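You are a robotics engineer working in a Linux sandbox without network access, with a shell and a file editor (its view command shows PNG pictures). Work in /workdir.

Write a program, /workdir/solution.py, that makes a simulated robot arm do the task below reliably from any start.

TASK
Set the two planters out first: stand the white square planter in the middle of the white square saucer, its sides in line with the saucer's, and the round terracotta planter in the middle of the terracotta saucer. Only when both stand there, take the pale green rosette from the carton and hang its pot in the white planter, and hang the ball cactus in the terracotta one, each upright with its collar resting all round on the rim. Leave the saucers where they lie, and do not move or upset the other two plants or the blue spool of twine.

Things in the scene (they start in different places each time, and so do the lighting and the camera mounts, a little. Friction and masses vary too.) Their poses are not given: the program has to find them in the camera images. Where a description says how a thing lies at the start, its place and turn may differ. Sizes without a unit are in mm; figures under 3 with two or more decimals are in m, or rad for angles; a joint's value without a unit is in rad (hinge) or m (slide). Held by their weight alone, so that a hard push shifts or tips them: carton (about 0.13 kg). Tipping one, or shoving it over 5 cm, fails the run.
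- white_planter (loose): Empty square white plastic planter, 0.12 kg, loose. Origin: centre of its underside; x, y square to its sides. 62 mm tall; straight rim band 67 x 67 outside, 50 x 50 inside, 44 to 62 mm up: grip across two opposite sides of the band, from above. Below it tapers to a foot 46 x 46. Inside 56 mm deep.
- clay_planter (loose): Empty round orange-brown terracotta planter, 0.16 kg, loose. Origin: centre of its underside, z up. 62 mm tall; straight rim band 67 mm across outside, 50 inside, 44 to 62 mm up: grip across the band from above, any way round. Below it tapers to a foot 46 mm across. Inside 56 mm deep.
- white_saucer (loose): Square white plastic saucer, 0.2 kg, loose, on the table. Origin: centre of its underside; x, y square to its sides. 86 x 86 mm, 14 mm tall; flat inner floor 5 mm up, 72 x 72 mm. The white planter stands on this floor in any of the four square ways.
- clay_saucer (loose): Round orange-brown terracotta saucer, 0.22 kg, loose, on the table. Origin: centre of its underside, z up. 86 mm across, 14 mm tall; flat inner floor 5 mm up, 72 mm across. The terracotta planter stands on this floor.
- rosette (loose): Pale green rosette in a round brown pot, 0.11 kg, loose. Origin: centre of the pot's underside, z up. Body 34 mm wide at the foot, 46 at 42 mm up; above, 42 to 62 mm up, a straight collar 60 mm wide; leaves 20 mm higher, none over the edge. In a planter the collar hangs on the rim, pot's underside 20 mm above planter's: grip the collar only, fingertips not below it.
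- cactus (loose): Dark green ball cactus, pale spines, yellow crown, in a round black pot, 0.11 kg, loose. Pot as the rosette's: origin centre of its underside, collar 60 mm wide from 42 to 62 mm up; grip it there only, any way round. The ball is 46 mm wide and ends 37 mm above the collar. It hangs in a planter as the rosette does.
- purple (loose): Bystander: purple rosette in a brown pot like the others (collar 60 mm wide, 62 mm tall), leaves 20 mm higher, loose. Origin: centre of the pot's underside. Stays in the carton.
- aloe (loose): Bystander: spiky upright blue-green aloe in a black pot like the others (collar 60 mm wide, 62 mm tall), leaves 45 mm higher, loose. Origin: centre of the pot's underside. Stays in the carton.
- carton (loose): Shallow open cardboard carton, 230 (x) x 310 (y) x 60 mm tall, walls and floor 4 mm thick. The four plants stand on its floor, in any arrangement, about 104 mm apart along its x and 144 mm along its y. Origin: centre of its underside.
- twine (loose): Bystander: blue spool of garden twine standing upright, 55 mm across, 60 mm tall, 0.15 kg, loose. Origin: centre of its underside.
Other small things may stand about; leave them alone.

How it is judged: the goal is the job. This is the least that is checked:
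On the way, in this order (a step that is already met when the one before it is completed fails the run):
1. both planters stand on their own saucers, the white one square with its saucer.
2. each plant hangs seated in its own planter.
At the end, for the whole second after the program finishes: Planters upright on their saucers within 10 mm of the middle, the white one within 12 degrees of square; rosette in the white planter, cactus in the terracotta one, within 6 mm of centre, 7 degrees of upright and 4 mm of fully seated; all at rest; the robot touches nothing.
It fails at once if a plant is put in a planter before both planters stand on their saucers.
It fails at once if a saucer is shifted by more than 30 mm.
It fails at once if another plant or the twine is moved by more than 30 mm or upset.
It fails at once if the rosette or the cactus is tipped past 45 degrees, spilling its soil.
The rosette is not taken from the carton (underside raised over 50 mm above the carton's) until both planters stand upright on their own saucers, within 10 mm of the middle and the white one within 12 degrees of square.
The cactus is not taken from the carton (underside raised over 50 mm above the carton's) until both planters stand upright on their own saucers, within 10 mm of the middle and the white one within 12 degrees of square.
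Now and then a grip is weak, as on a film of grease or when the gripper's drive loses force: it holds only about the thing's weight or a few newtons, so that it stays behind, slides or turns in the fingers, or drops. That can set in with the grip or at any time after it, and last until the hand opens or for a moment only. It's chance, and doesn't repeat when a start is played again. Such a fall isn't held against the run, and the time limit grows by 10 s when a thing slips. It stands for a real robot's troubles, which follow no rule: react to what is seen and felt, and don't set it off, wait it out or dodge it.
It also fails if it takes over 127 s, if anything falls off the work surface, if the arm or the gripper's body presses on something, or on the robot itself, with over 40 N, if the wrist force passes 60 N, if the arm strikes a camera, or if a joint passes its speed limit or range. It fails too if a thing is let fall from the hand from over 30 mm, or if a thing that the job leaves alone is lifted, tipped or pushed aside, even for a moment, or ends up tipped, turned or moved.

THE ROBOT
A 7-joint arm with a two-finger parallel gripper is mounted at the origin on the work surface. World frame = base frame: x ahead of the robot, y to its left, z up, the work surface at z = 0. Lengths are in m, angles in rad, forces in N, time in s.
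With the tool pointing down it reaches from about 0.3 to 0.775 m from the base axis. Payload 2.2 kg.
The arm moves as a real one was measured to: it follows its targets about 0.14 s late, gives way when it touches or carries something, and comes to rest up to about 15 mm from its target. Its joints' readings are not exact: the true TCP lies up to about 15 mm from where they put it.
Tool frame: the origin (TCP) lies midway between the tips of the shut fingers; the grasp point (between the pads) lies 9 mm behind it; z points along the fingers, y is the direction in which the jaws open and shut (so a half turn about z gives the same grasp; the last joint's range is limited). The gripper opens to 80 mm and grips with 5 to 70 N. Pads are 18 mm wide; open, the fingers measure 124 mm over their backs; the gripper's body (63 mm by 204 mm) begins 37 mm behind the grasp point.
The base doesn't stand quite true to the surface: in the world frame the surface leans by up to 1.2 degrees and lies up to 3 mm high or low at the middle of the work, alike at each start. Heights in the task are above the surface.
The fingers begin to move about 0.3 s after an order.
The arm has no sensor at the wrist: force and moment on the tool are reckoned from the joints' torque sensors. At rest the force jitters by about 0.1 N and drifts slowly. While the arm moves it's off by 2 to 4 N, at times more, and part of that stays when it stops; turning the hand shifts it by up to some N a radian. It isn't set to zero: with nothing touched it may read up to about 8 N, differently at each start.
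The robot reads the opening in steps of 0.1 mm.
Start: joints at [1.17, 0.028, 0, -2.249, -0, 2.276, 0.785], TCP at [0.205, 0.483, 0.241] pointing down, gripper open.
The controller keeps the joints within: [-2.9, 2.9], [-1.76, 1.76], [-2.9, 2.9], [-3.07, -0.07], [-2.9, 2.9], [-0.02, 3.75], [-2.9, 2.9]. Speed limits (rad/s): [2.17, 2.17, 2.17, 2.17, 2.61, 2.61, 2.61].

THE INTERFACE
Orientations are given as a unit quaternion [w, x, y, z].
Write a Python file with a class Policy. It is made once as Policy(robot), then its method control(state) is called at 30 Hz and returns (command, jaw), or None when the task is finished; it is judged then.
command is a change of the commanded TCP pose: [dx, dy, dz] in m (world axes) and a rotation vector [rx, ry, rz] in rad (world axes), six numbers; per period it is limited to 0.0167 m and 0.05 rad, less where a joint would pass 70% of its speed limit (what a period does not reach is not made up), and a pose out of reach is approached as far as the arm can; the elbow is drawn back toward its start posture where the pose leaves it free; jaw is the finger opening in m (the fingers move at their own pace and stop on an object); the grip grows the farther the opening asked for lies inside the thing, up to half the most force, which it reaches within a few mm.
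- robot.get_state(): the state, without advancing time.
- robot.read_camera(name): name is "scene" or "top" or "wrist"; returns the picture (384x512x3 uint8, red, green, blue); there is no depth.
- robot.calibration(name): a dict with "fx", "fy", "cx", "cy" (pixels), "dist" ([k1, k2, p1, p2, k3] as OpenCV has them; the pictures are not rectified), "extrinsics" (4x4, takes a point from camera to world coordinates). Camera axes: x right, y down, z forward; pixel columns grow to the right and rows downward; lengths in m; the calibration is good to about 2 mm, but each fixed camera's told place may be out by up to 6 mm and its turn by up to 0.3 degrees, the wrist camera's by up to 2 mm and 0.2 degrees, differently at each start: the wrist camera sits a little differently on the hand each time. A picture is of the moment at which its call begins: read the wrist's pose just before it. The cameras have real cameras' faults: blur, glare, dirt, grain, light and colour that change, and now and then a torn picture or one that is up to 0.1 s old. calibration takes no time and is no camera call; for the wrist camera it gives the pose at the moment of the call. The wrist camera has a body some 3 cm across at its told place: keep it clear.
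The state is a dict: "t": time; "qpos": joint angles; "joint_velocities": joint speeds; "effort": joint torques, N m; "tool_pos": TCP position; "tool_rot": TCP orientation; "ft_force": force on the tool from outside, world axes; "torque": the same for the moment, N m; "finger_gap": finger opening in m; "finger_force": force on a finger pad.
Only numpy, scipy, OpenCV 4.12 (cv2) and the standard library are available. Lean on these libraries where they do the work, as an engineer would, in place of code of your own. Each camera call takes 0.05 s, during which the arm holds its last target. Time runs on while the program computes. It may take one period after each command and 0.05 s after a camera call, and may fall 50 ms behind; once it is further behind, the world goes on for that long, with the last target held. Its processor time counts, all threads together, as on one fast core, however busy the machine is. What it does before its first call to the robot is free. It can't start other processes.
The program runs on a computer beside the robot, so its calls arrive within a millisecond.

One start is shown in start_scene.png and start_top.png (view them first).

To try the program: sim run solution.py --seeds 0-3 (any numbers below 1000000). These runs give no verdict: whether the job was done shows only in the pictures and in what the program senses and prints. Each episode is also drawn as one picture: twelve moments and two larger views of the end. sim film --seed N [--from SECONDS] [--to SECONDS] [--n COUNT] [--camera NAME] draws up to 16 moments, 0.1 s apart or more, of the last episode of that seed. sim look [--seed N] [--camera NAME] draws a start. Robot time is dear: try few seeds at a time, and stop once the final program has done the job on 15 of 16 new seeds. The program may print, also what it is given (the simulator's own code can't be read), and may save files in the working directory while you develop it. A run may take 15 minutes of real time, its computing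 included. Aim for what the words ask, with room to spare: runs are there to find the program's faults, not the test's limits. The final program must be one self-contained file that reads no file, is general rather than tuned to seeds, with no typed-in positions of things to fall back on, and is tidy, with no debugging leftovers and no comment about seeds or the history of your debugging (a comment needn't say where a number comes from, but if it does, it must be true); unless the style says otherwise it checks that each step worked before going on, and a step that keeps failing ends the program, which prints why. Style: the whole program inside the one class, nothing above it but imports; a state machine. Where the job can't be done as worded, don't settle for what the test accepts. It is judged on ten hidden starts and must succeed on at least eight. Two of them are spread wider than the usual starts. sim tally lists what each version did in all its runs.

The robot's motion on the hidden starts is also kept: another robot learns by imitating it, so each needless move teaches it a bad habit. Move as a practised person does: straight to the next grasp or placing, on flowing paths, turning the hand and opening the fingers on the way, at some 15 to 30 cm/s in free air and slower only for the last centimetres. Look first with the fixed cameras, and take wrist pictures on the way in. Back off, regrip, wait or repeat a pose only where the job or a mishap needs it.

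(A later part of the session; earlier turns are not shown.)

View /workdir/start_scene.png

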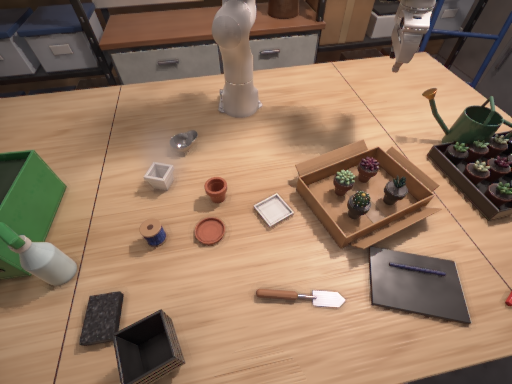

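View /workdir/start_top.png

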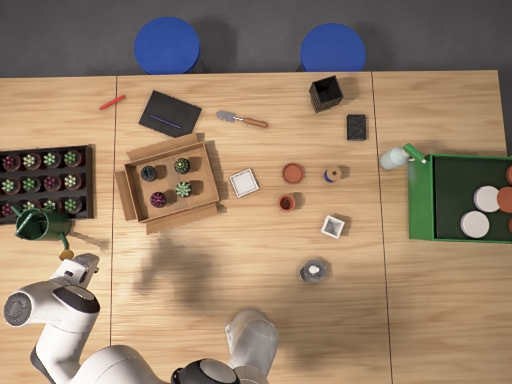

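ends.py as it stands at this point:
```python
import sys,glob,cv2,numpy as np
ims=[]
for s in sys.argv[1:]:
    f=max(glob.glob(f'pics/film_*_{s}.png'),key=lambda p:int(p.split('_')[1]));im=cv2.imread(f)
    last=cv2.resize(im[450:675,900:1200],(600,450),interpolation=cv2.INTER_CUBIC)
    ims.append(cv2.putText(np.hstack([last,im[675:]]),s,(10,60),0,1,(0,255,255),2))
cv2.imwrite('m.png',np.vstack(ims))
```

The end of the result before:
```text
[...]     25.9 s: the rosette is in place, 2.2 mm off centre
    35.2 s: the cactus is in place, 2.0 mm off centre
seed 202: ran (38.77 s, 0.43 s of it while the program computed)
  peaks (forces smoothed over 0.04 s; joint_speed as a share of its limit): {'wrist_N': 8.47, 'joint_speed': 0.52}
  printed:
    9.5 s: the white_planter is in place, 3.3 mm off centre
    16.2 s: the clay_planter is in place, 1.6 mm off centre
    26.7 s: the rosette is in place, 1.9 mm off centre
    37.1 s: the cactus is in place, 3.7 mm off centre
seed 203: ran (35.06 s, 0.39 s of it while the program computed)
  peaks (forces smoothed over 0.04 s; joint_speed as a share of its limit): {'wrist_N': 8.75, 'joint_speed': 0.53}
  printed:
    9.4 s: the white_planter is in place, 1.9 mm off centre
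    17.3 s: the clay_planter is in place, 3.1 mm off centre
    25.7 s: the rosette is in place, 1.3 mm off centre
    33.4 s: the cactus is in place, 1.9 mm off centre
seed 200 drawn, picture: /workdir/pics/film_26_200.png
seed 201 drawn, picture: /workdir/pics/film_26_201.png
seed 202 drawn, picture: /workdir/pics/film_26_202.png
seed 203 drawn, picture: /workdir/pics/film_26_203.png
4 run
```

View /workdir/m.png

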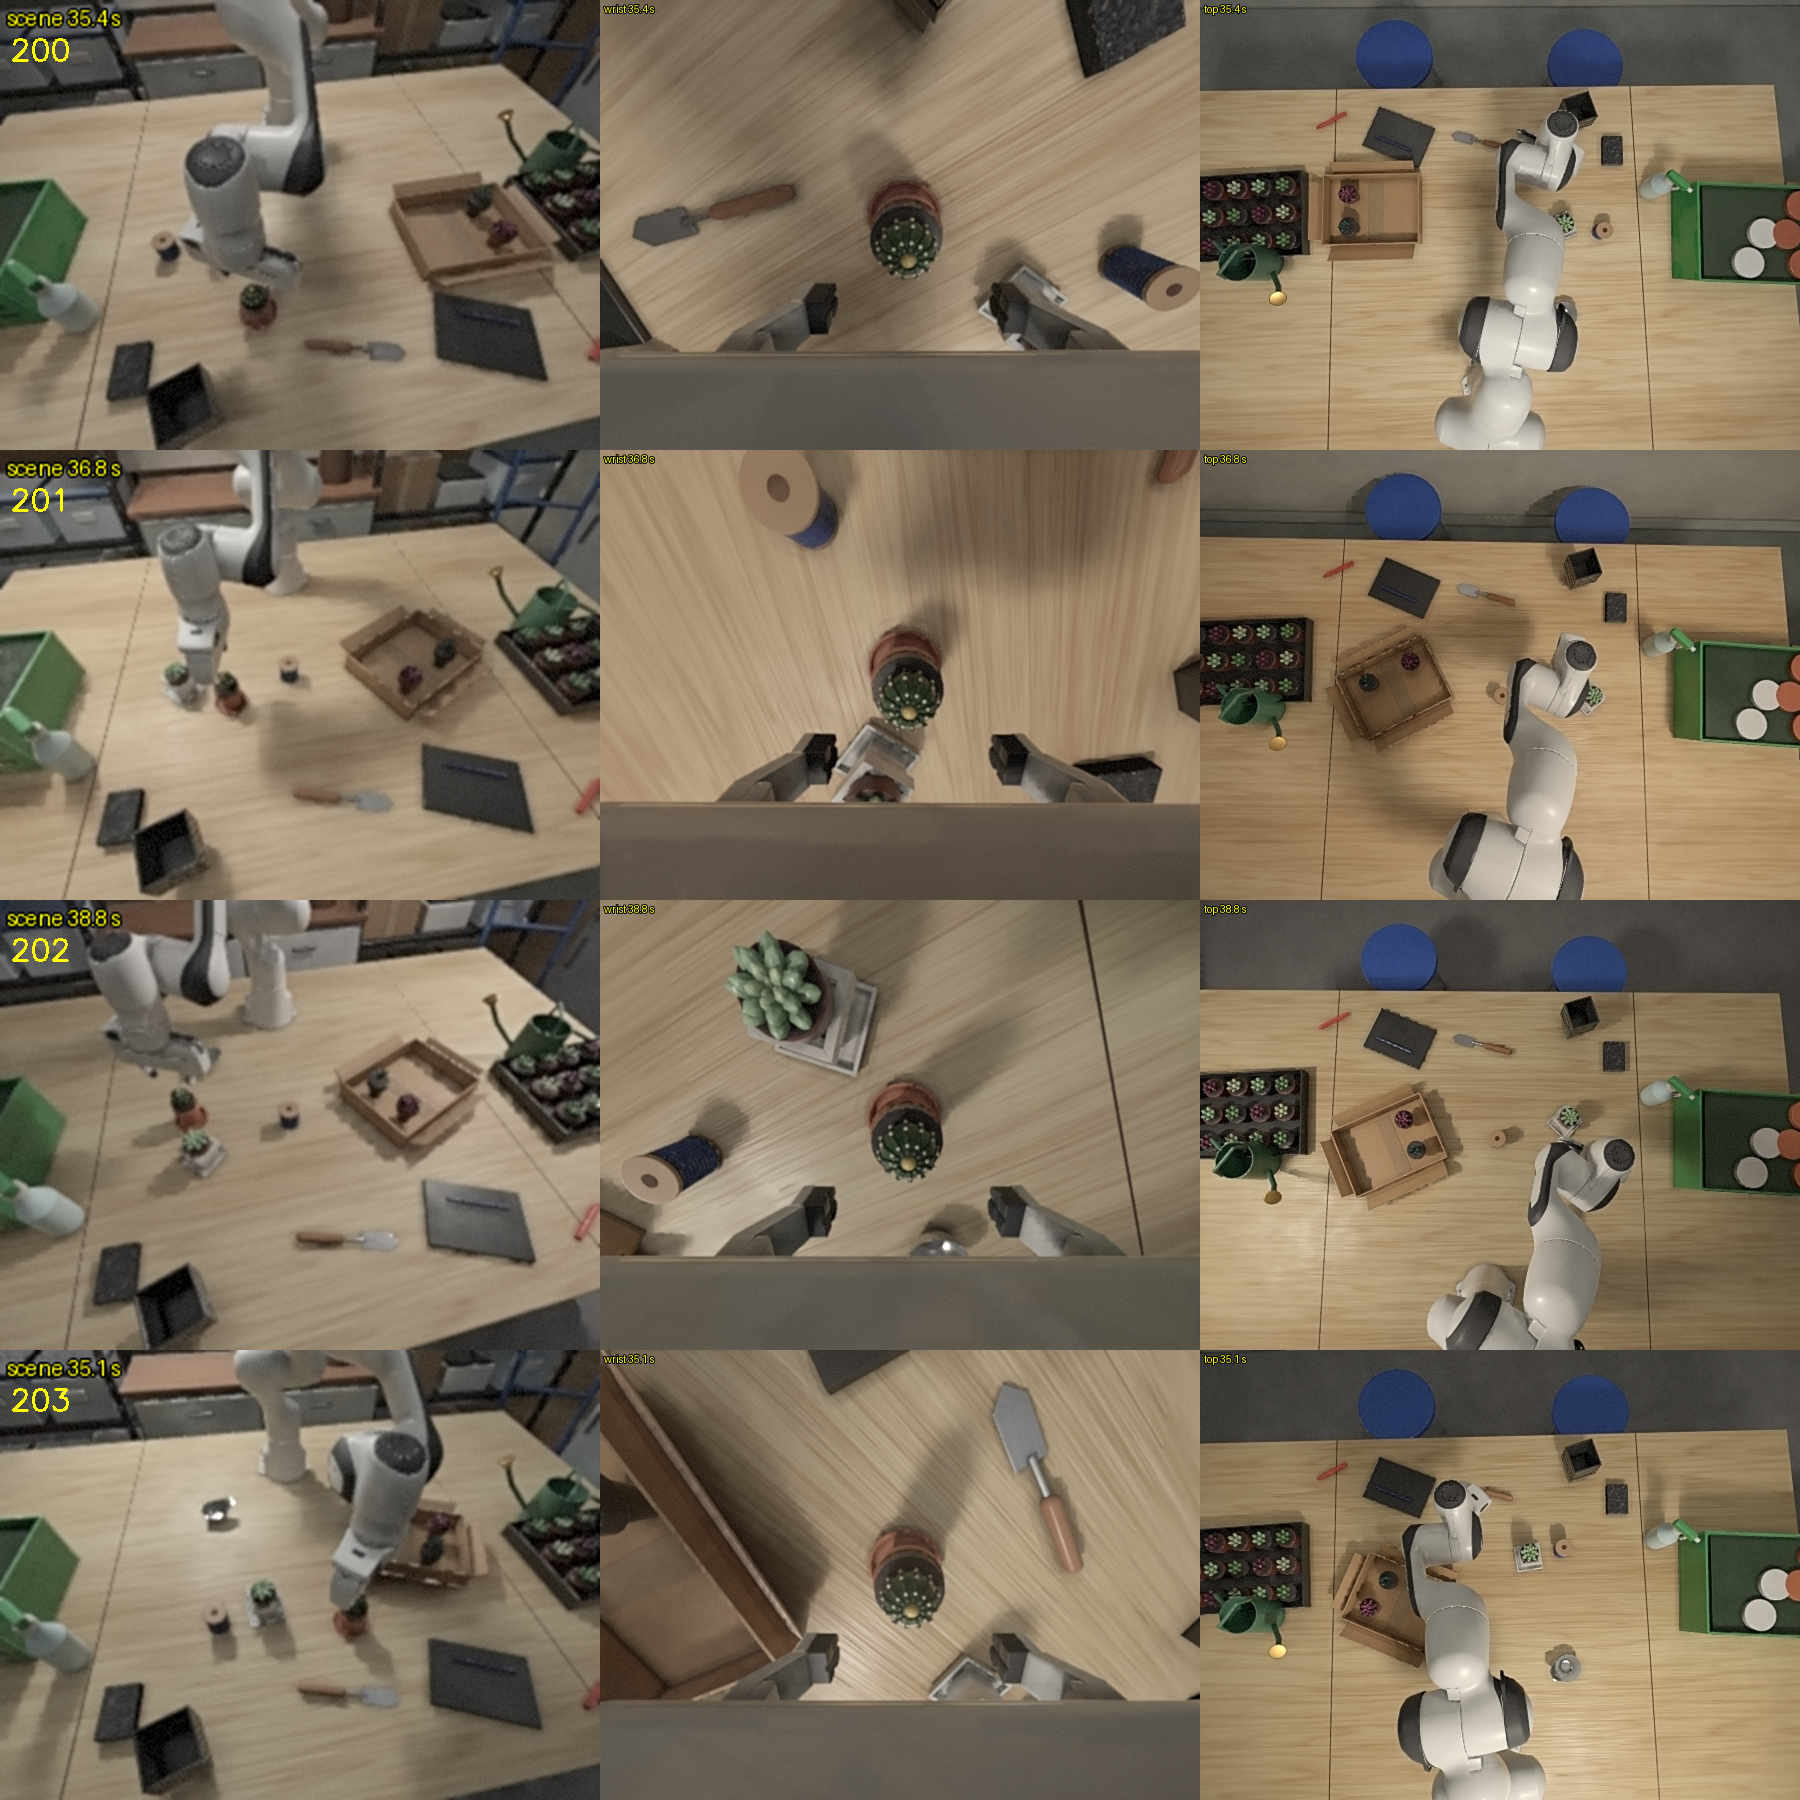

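```bash
cd /workdir && sim run solution.py --seeds 204-207 | grep -v drawn; python3 ends.py 204 205 206 207
```

View /workdir/m.png

```text
seed 204: ran (36.59 s, 0.41 s of it while the program computed)
  peaks (forces smoothed over 0.04 s; joint_speed as a share of its limit): {'wrist_N': 7.1, 'joint_speed': 0.49}
  printed:
    9.9 s: the white_planter is in place, 2.2 mm off centre
    17.5 s: the clay_planter is in place, 4.3 mm off centre
    25.9 s: the rosette is in place, 4.1 mm off centre
    35.0 s: the cactus is in place, 1.9 mm off centre
seed 205: ran (37.03 s, 0.44 s of it while the program computed)
  peaks (forces smoothed over 0.04 s; joint_speed as a share of its limit): {'wrist_N': 5.16, 'joint_speed': 0.52}
  printed:
    9.4 s: the white_planter is in place, 3.2 mm off centre
    16.3 s: the clay_planter is in place, 2.0 mm off centre
    26.1 s: the rosette is in place, 0.3 mm off centre
    35.4 s: the cactus is in place, 1.3 mm off centre
seed 206: ran (40.9 s, 0.47 s of it while the program computed)
  peaks (forces smoothed over 0.04 s; joint_speed as a share of its limit): {'wrist_N': 7.84, 'joint_speed': 0.45}
  printed:
    8.4 s: the clay_planter is in place, 1.4 mm off centre
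    11.5 s: the grip on the white_planter went weak
    18.6 s: the white_planter is in place, 2.6 mm off centre
    29.8 s: the rosette is in place, 1.4 mm off centre
    39.3 s: the cactus is in place, 1.4 mm off centre
seed 207: ran (37.56 s, 0.38 s of it while the program computed)
  peaks (forces smoothed over 0.04 s; joint_speed as a share of its limit): {'wrist_N': 7.6, 'joint_speed': 0.57}
  printed:
    6.1 s: the grip on the clay_planter went weak
    12.8 s: the clay_planter is in place, 2.0 mm off centre
    19.0 s: the white_planter is in place, 2.3 mm off centre
    26.5 s: the rosette is in place, 3.2 mm off centre
    35.9 s: the cactus is in place, 1.5 mm off centre
4 run
```

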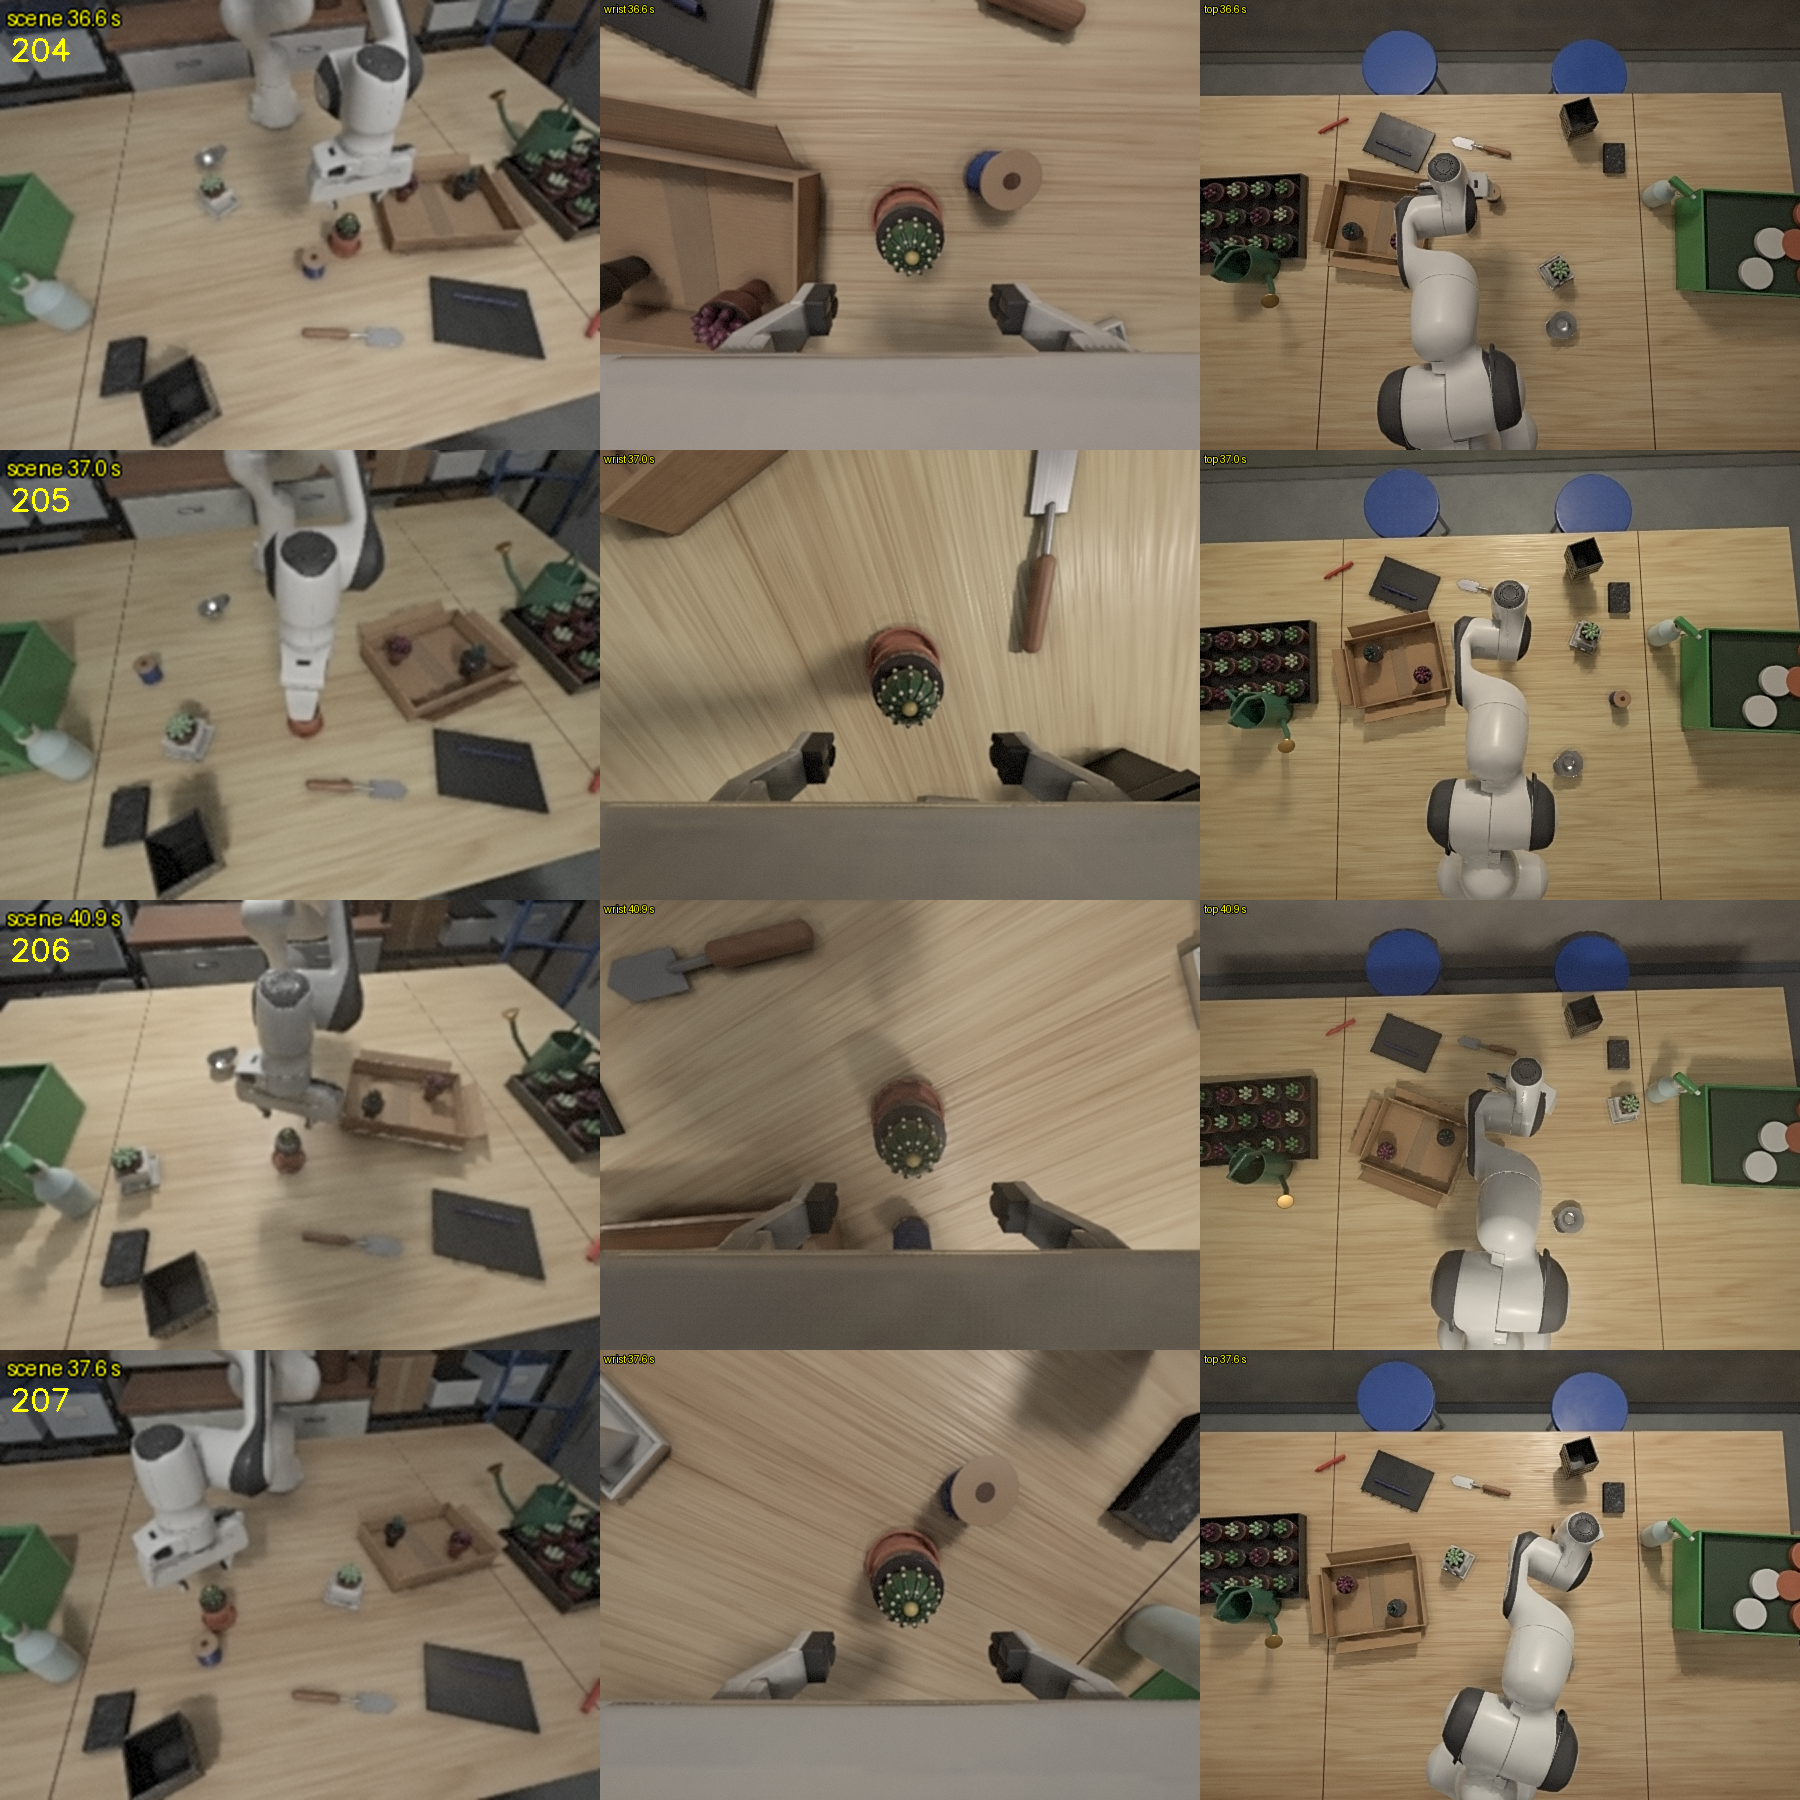

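```bash
cd /workdir && sim film --seed 207 --from 5.3 --to 6.8 --n 16 --camera wrist; sim film --seed 206 --from 10.7 --to 12.2 --n 16 --camera wrist
```

```text
picture: /workdir/pics/part_2_207.png
picture: /workdir/pics/part_3_206.png
```

View /workdir/pics/part_2_207.png

View /workdir/pics/part_3_206.png

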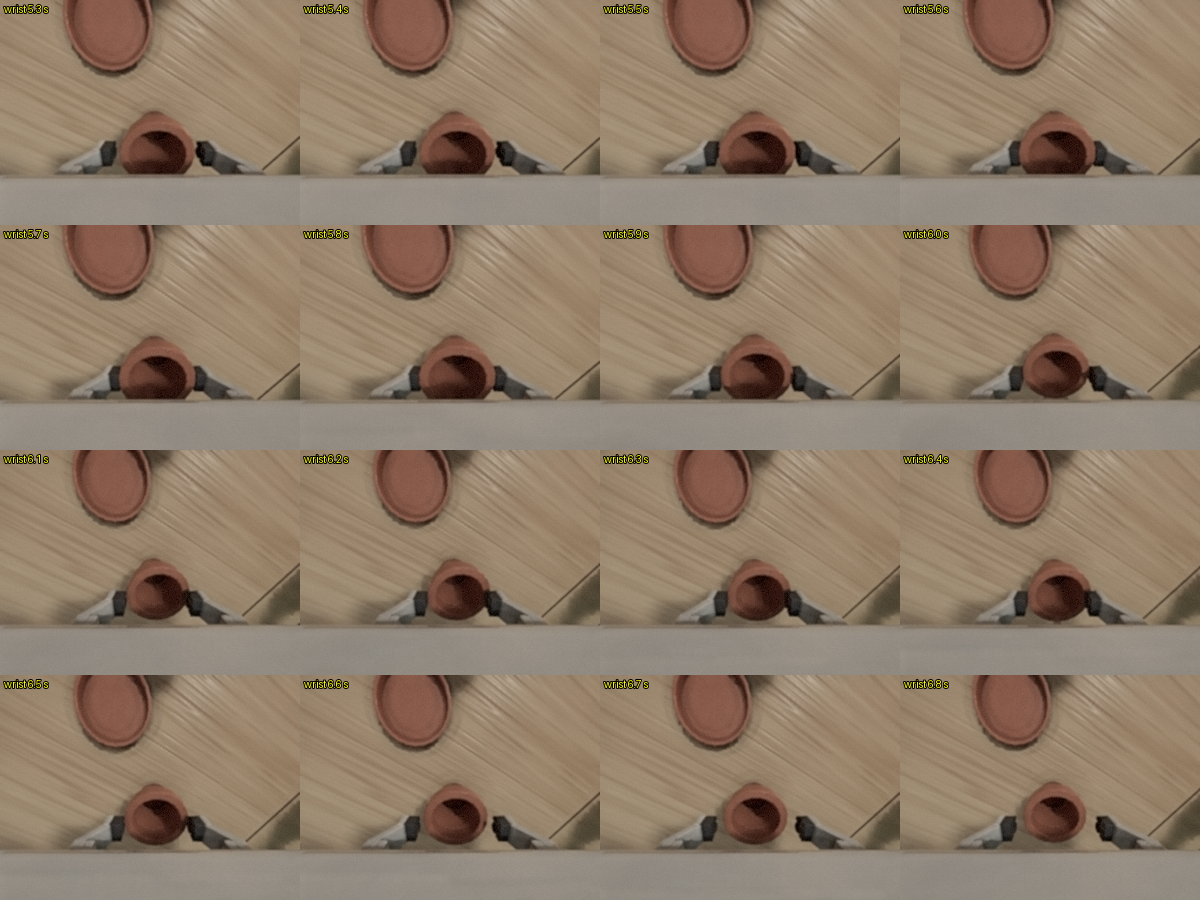

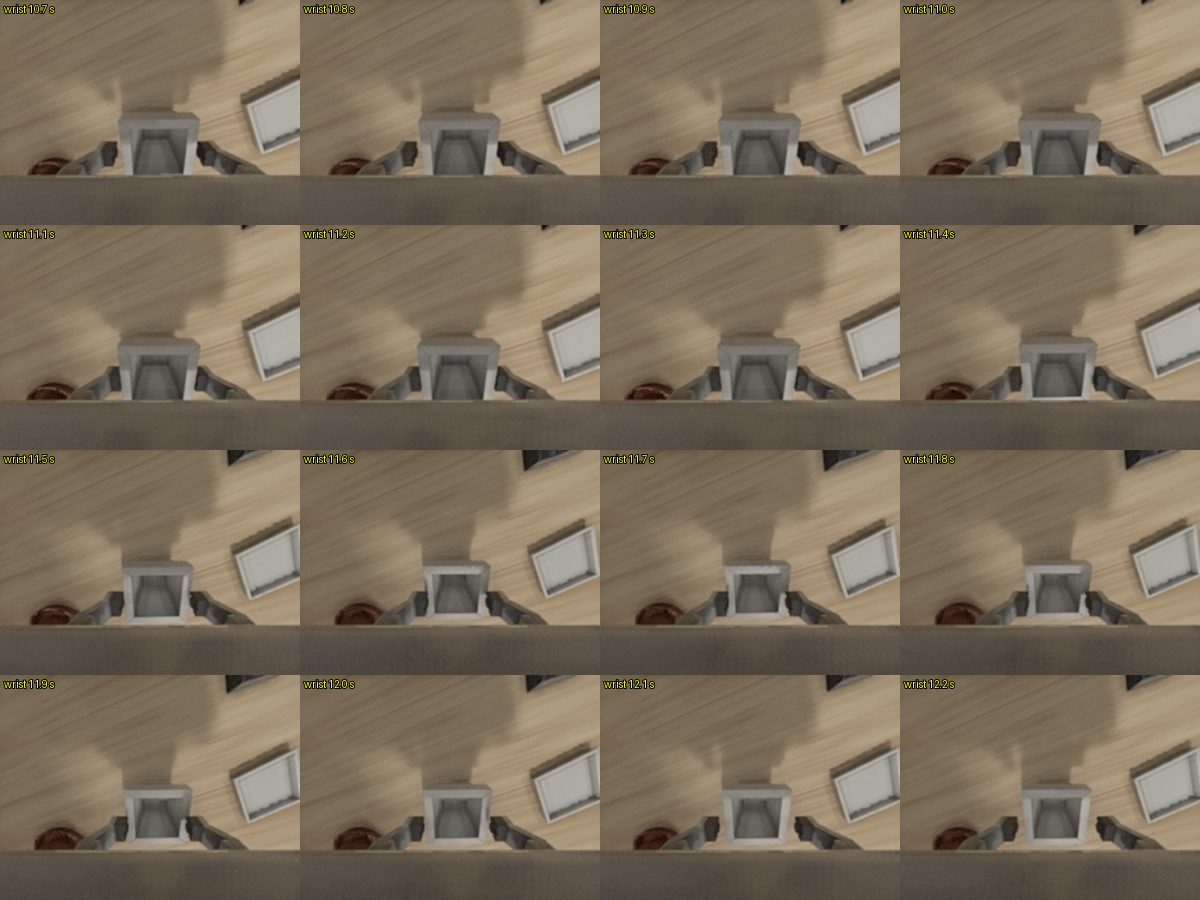

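```bash
cd /workdir && sim run solution.py --seeds 208-211 | grep -v drawn; python3 ends.py 208 209 210 211
```

View /workdir/m.png

```text
seed 208: ran (37.31 s, 0.39 s of it while the program computed)
  peaks (forces smoothed over 0.04 s; joint_speed as a share of its limit): {'wrist_N': 8.07, 'joint_speed': 0.42}
  printed:
    9.2 s: the clay_planter is in place, 3.2 mm off centre
    15.8 s: the white_planter is in place, 3.4 mm off centre
    25.7 s: the rosette is in place, 2.2 mm off centre
    35.7 s: the cactus is in place, 2.9 mm off centre
seed 209: ran (36.67 s, 0.42 s of it while the program computed)
  peaks (forces smoothed over 0.04 s; joint_speed as a share of its limit): {'wrist_N': 10.37, 'joint_speed': 0.57}
  printed:
    10.3 s: the clay_planter is in place, 2.6 mm off centre
    17.9 s: the white_planter is in place, 2.7 mm off centre
    25.9 s: the rosette is in place, 2.7 mm off centre
    35.0 s: the cactus is in place, 1.4 mm off centre
seed 210: ran (36.51 s, 0.49 s of it while the program computed)
  peaks (forces smoothed over 0.04 s; joint_speed as a share of its limit): {'wrist_N': 9.08, 'joint_speed': 0.48}
  printed:
    9.6 s: the white_planter is in place, 3.0 mm off centre
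    16.6 s: the clay_planter is in place, 2.2 mm off centre
    25.7 s: the rosette is in place, 1.2 mm off centre
    34.9 s: the cactus is in place, 3.8 mm off centre
seed 211: ran (37.67 s, 0.42 s of it while the program computed)
  peaks (forces smoothed over 0.04 s; joint_speed as a share of its limit): {'wrist_N': 7.08, 'joint_speed': 0.42}
  printed:
    9.4 s: the white_planter is in place, 3.4 mm off centre
    16.1 s: the clay_planter is in place, 2.6 mm off centre
    26.3 s: the rosette is in place, 1.5 mm off centre
    36.0 s: the cactus is in place, 4.7 mm off centre
4 run
```

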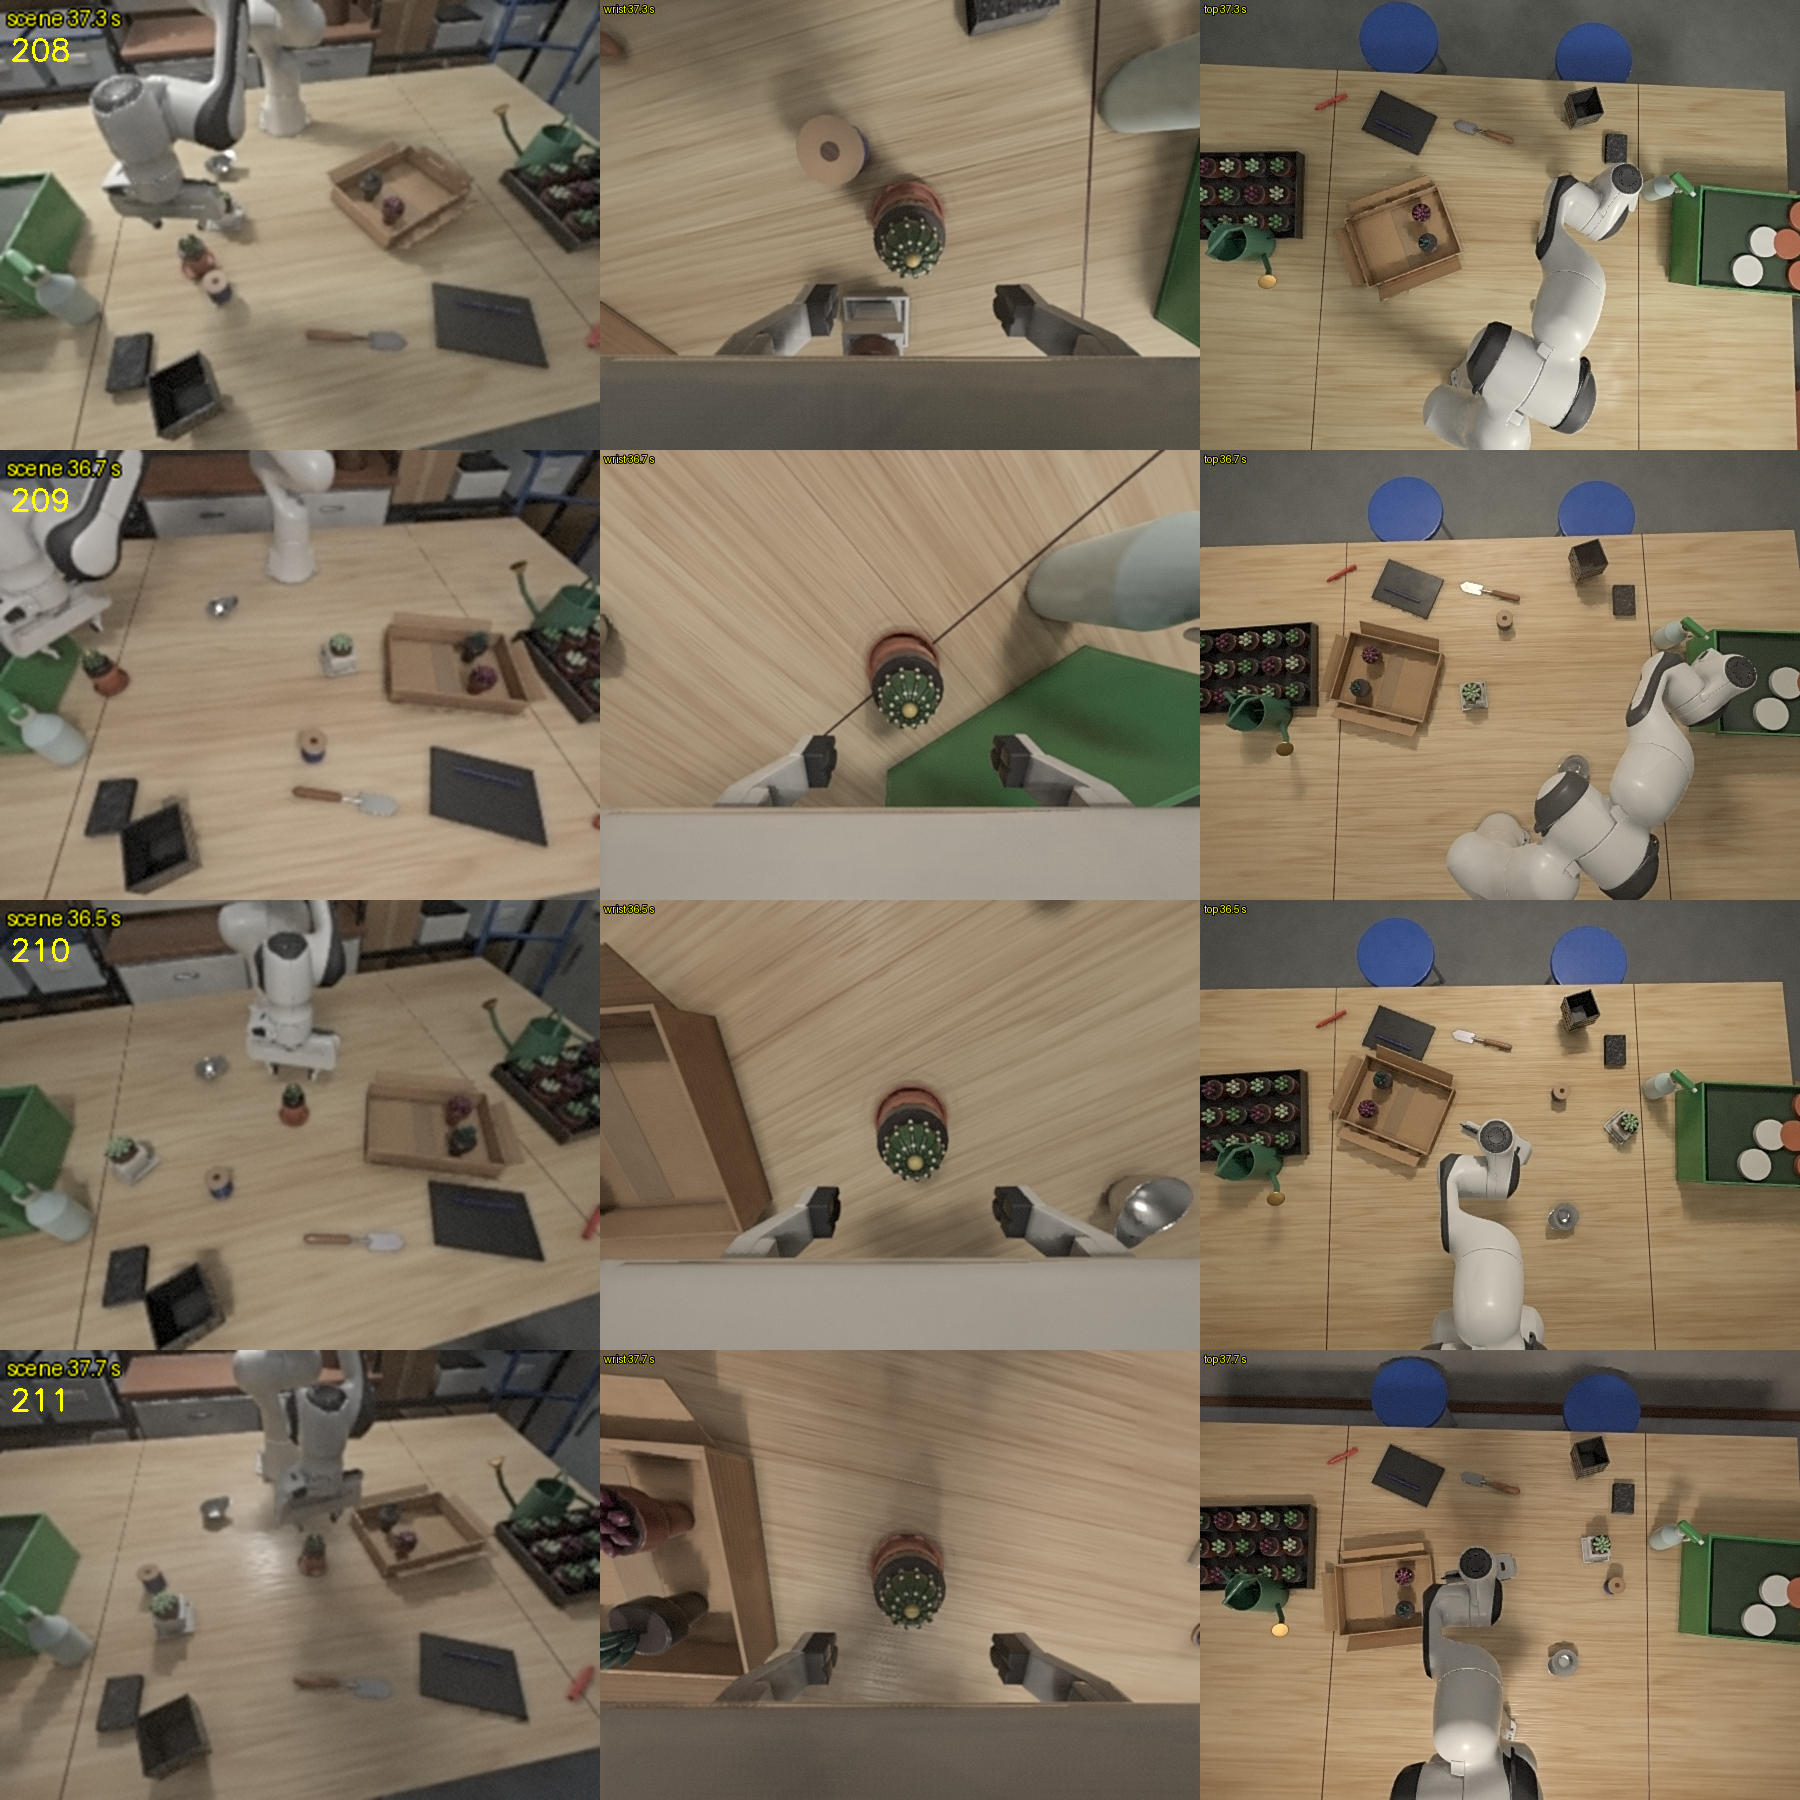

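```bash
cd /workdir && sim run solution.py --seeds 212-215 | grep -v drawn; python3 ends.py 212 213 214 215; sim tally
```

View /workdir/m.png

```text
seed 212: ran (37.52 s, 0.3 s of it while the program computed)
  peaks (forces smoothed over 0.04 s; joint_speed as a share of its limit): {'wrist_N': 8.82, 'joint_speed': 0.39}
  printed:
    9.9 s: the white_planter is in place, 4.2 mm off centre
    16.4 s: the clay_planter is in place, 1.7 mm off centre
    26.4 s: the rosette is in place, 1.9 mm off centre
    35.9 s: the cactus is in place, 2.0 mm off centre
seed 213: ran (37.87 s, 0.38 s of it while the program computed)
  peaks (forces smoothed over 0.04 s; joint_speed as a share of its limit): {'wrist_N': 7.34, 'joint_speed': 0.49}
  printed:
    10.1 s: the white_planter is in place, 3.9 mm off centre
    16.6 s: the clay_planter is in place, 3.1 mm off centre
    26.7 s: the rosette is in place, 1.8 mm off centre
    36.2 s: the cactus is in place, 2.0 mm off centre
seed 214: ran (36.4 s, 0.55 s of it while the program computed)
  peaks (forces smoothed over 0.04 s; joint_speed as a share of its limit): {'wrist_N': 6.39, 'joint_speed': 0.48}
  printed:
    10.5 s: the clay_planter is in place, 0.8 mm off centre
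    17.4 s: the white_planter is in place, 1.4 mm off centre
    26.1 s: the rosette is in place, 0.7 mm off centre
    34.8 s: the cactus is in place, 1.9 mm off centre
seed 215: ran (34.41 s, 0.28 s of it while the program computed)
  peaks (forces smoothed over 0.04 s; joint_speed as a share of its limit): {'wrist_N': 8.45, 'joint_speed': 0.43}
  printed:
    9.3 s: the clay_planter is in place, 2.5 mm off centre
    17.1 s: the white_planter is in place, 3.0 mm off centre
    24.4 s: the rosette is in place, 2.6 mm off centre
    32.8 s: the cactus is in place, 3.4 mm off centre
4 run
version 1, probe0.py: 1 runs, on seeds 0; peak wrist force 0 N, highest fall 0 mm, largest shift of a thing to be left alone 0 mm
version 2, probe1.py: 1 runs, on seeds 0; peak wrist force 2 N, highest fall 0 mm, largest shift of a thing to be left alone 0 mm
version 3, dev.py: 1 runs, on seeds 0; peak wrist force 0 N, highest fall 0 mm, largest shift of a thing to be left alone 0 mm
version 4, dev.py: 1 runs, on seeds 0; peak wrist force 8 N, highest fall 0 mm, largest shift of a thing to be left alone 0 mm
version 5, dev.py: 2 runs, on seeds 1-2; peak wrist force 14 N, highest fall 4 mm, largest shift of a thing to be left alone 22 mm
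version 6, dev.py: 3 runs, on seeds 2-4; peak wrist force 10 N, highest fall 0 mm, largest shift of a thing to be left alone 0 mm
version 7, dev.py: 4 runs, on seeds 5-8; peak wrist force 10 N, highest fall 6 mm, largest shift of a thing to be left alone 0 mm
version 8, dev.py: 2 runs, on seeds 9-10; peak wrist force 5 N, highest fall 31 mm, largest shift of a thing to be left alone 0 mm
version 9, dev.py: 2 runs, on seeds 9-10; peak wrist force 14 N, highest fall 114 mm, largest shift of a thing to be left alone 0 mm
version 10, dev.py: 1 runs, on seeds 11; peak wrist force 8 N, highest fall 3 mm, largest shift of a thing to be left alone 0 mm
version 11, solution.py: 4 runs, on seeds 100-103; peak wrist force 10 N, highest fall 0 mm, largest shift of a thing to be left alone 0 mm
version 12, solution.py as it stands: 16 runs, on seeds 200-215; peak wrist force 10 N, highest fall 0 mm, largest shift of a thing to be left alone 0 mm
```

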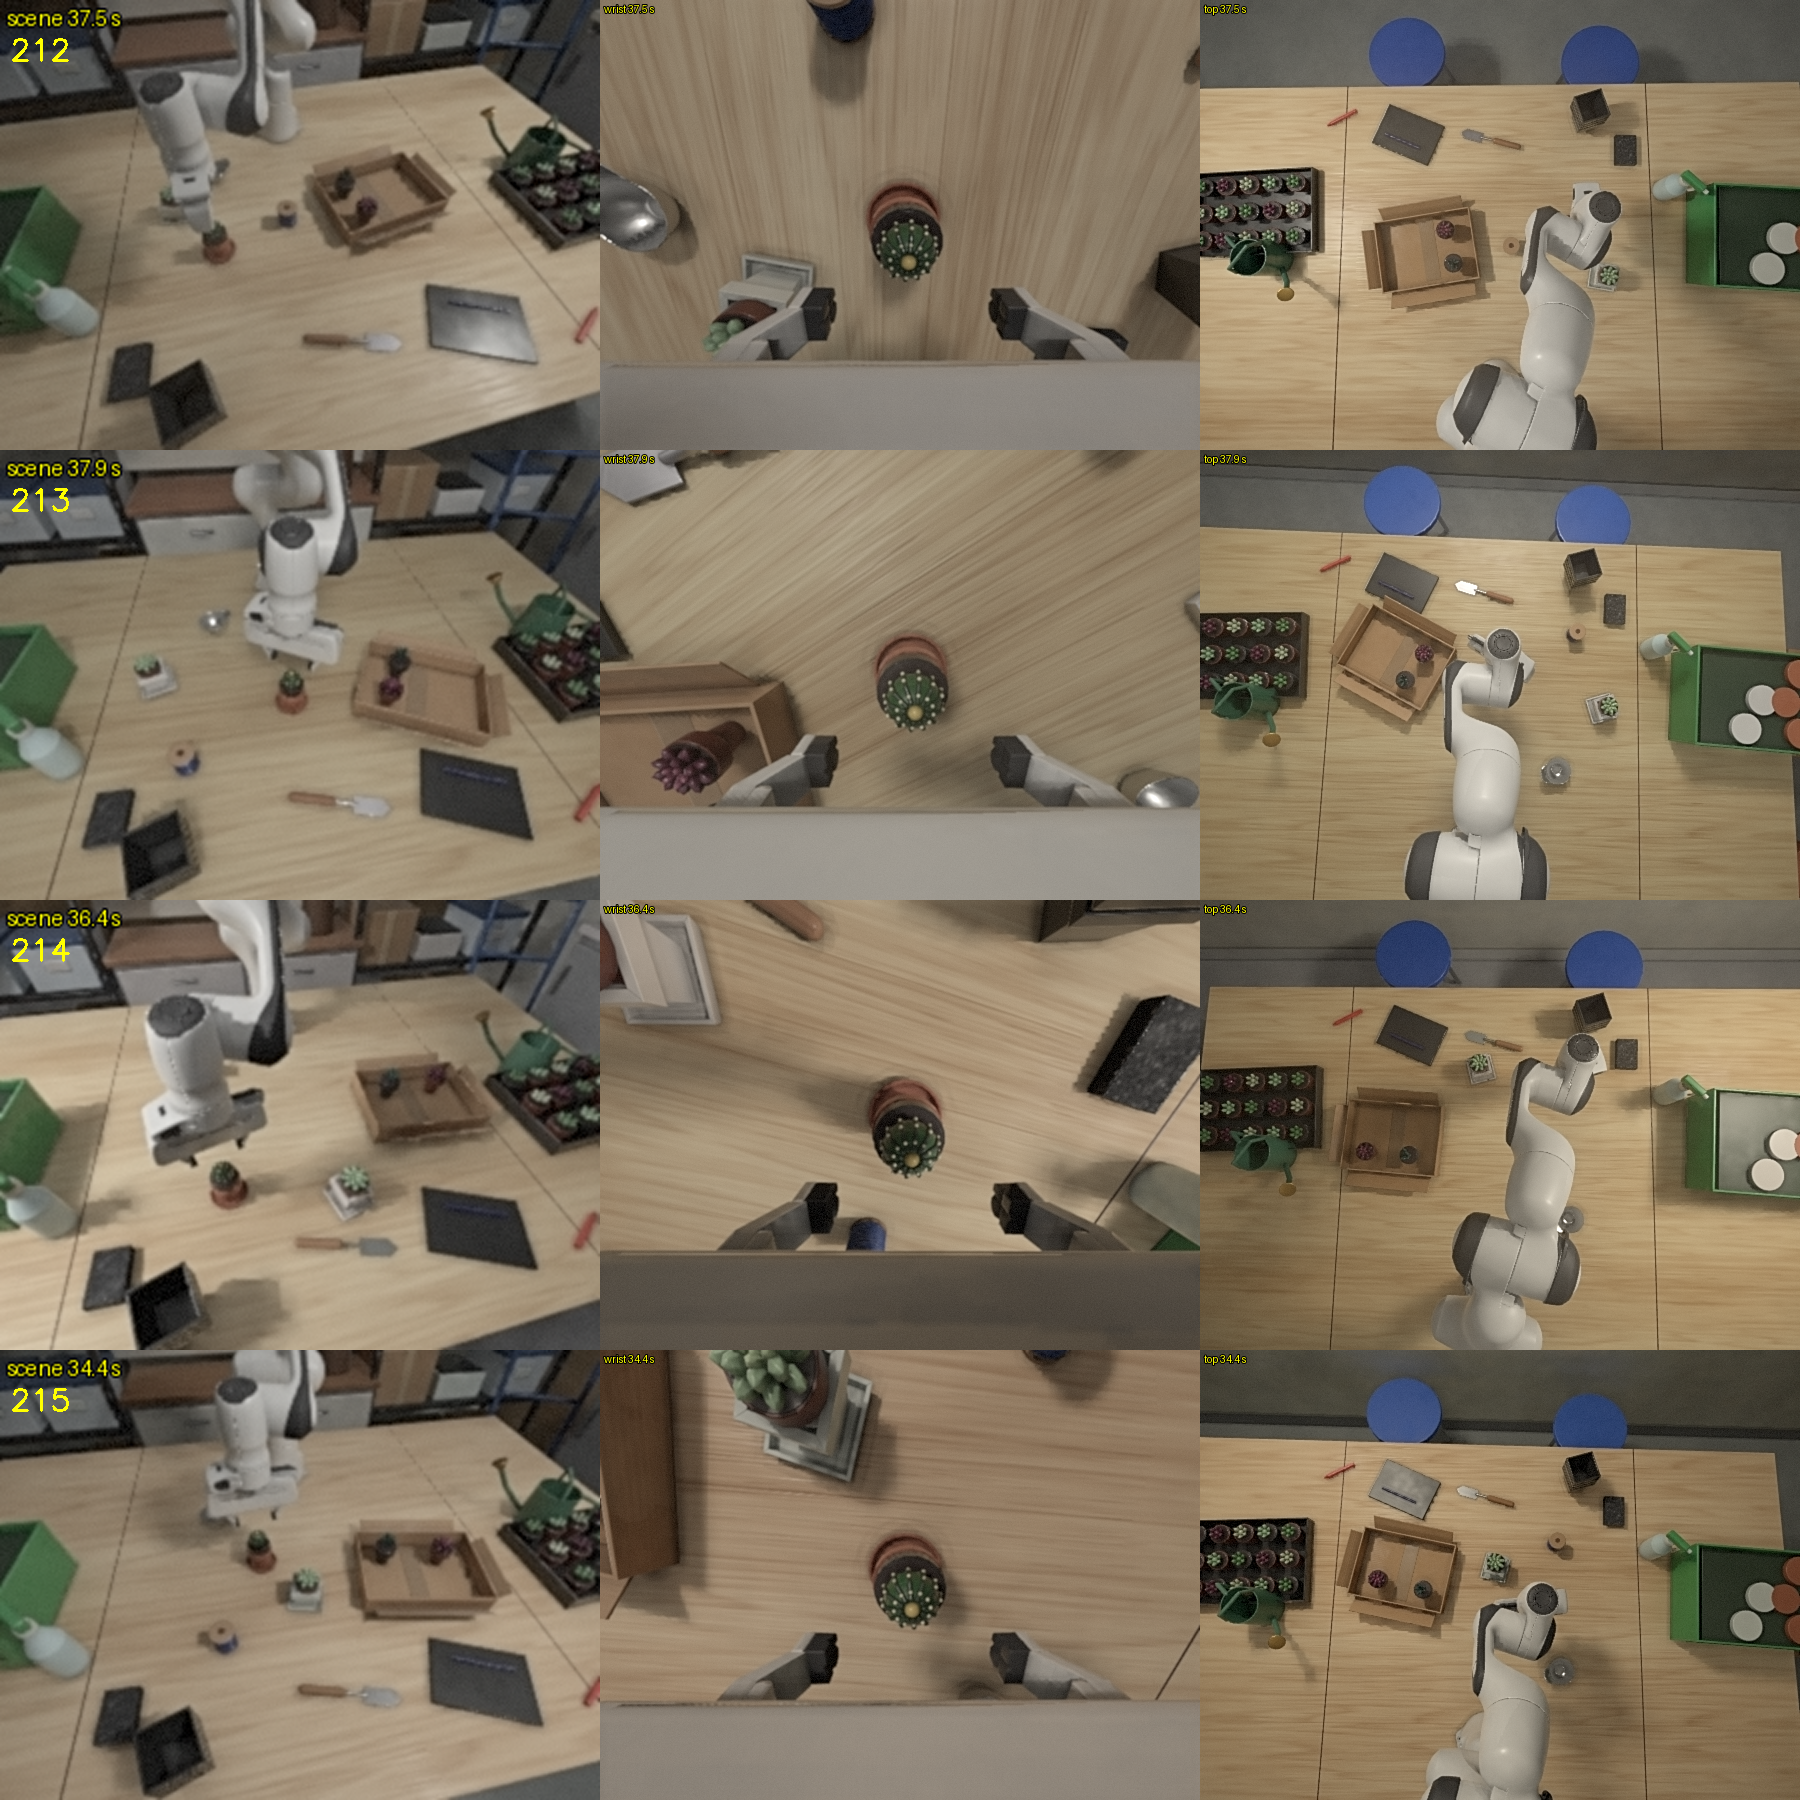

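```bash
cd /workdir && grep -nE "seed|debug|open\(|pickle|TODO" solution.py; grep -nE "^[^ ]" solution.py; grep -n "print(" solution.py; wc -l solution.py
```

```text
1:from collections import deque
3:import cv2
4:import numpy as np
5:from scipy.optimize import linear_sum_assignment
6:from scipy.spatial.transform import Rotation
9:class Policy:
310:        print("Gave up:", self.reason)
336:        print(f"{self.now:.1f} s: the {name} is in place, {1000 * off:.1f} mm off centre")
348:        print(f"{self.now:.1f} s: {reason}")
962 solution.py
```

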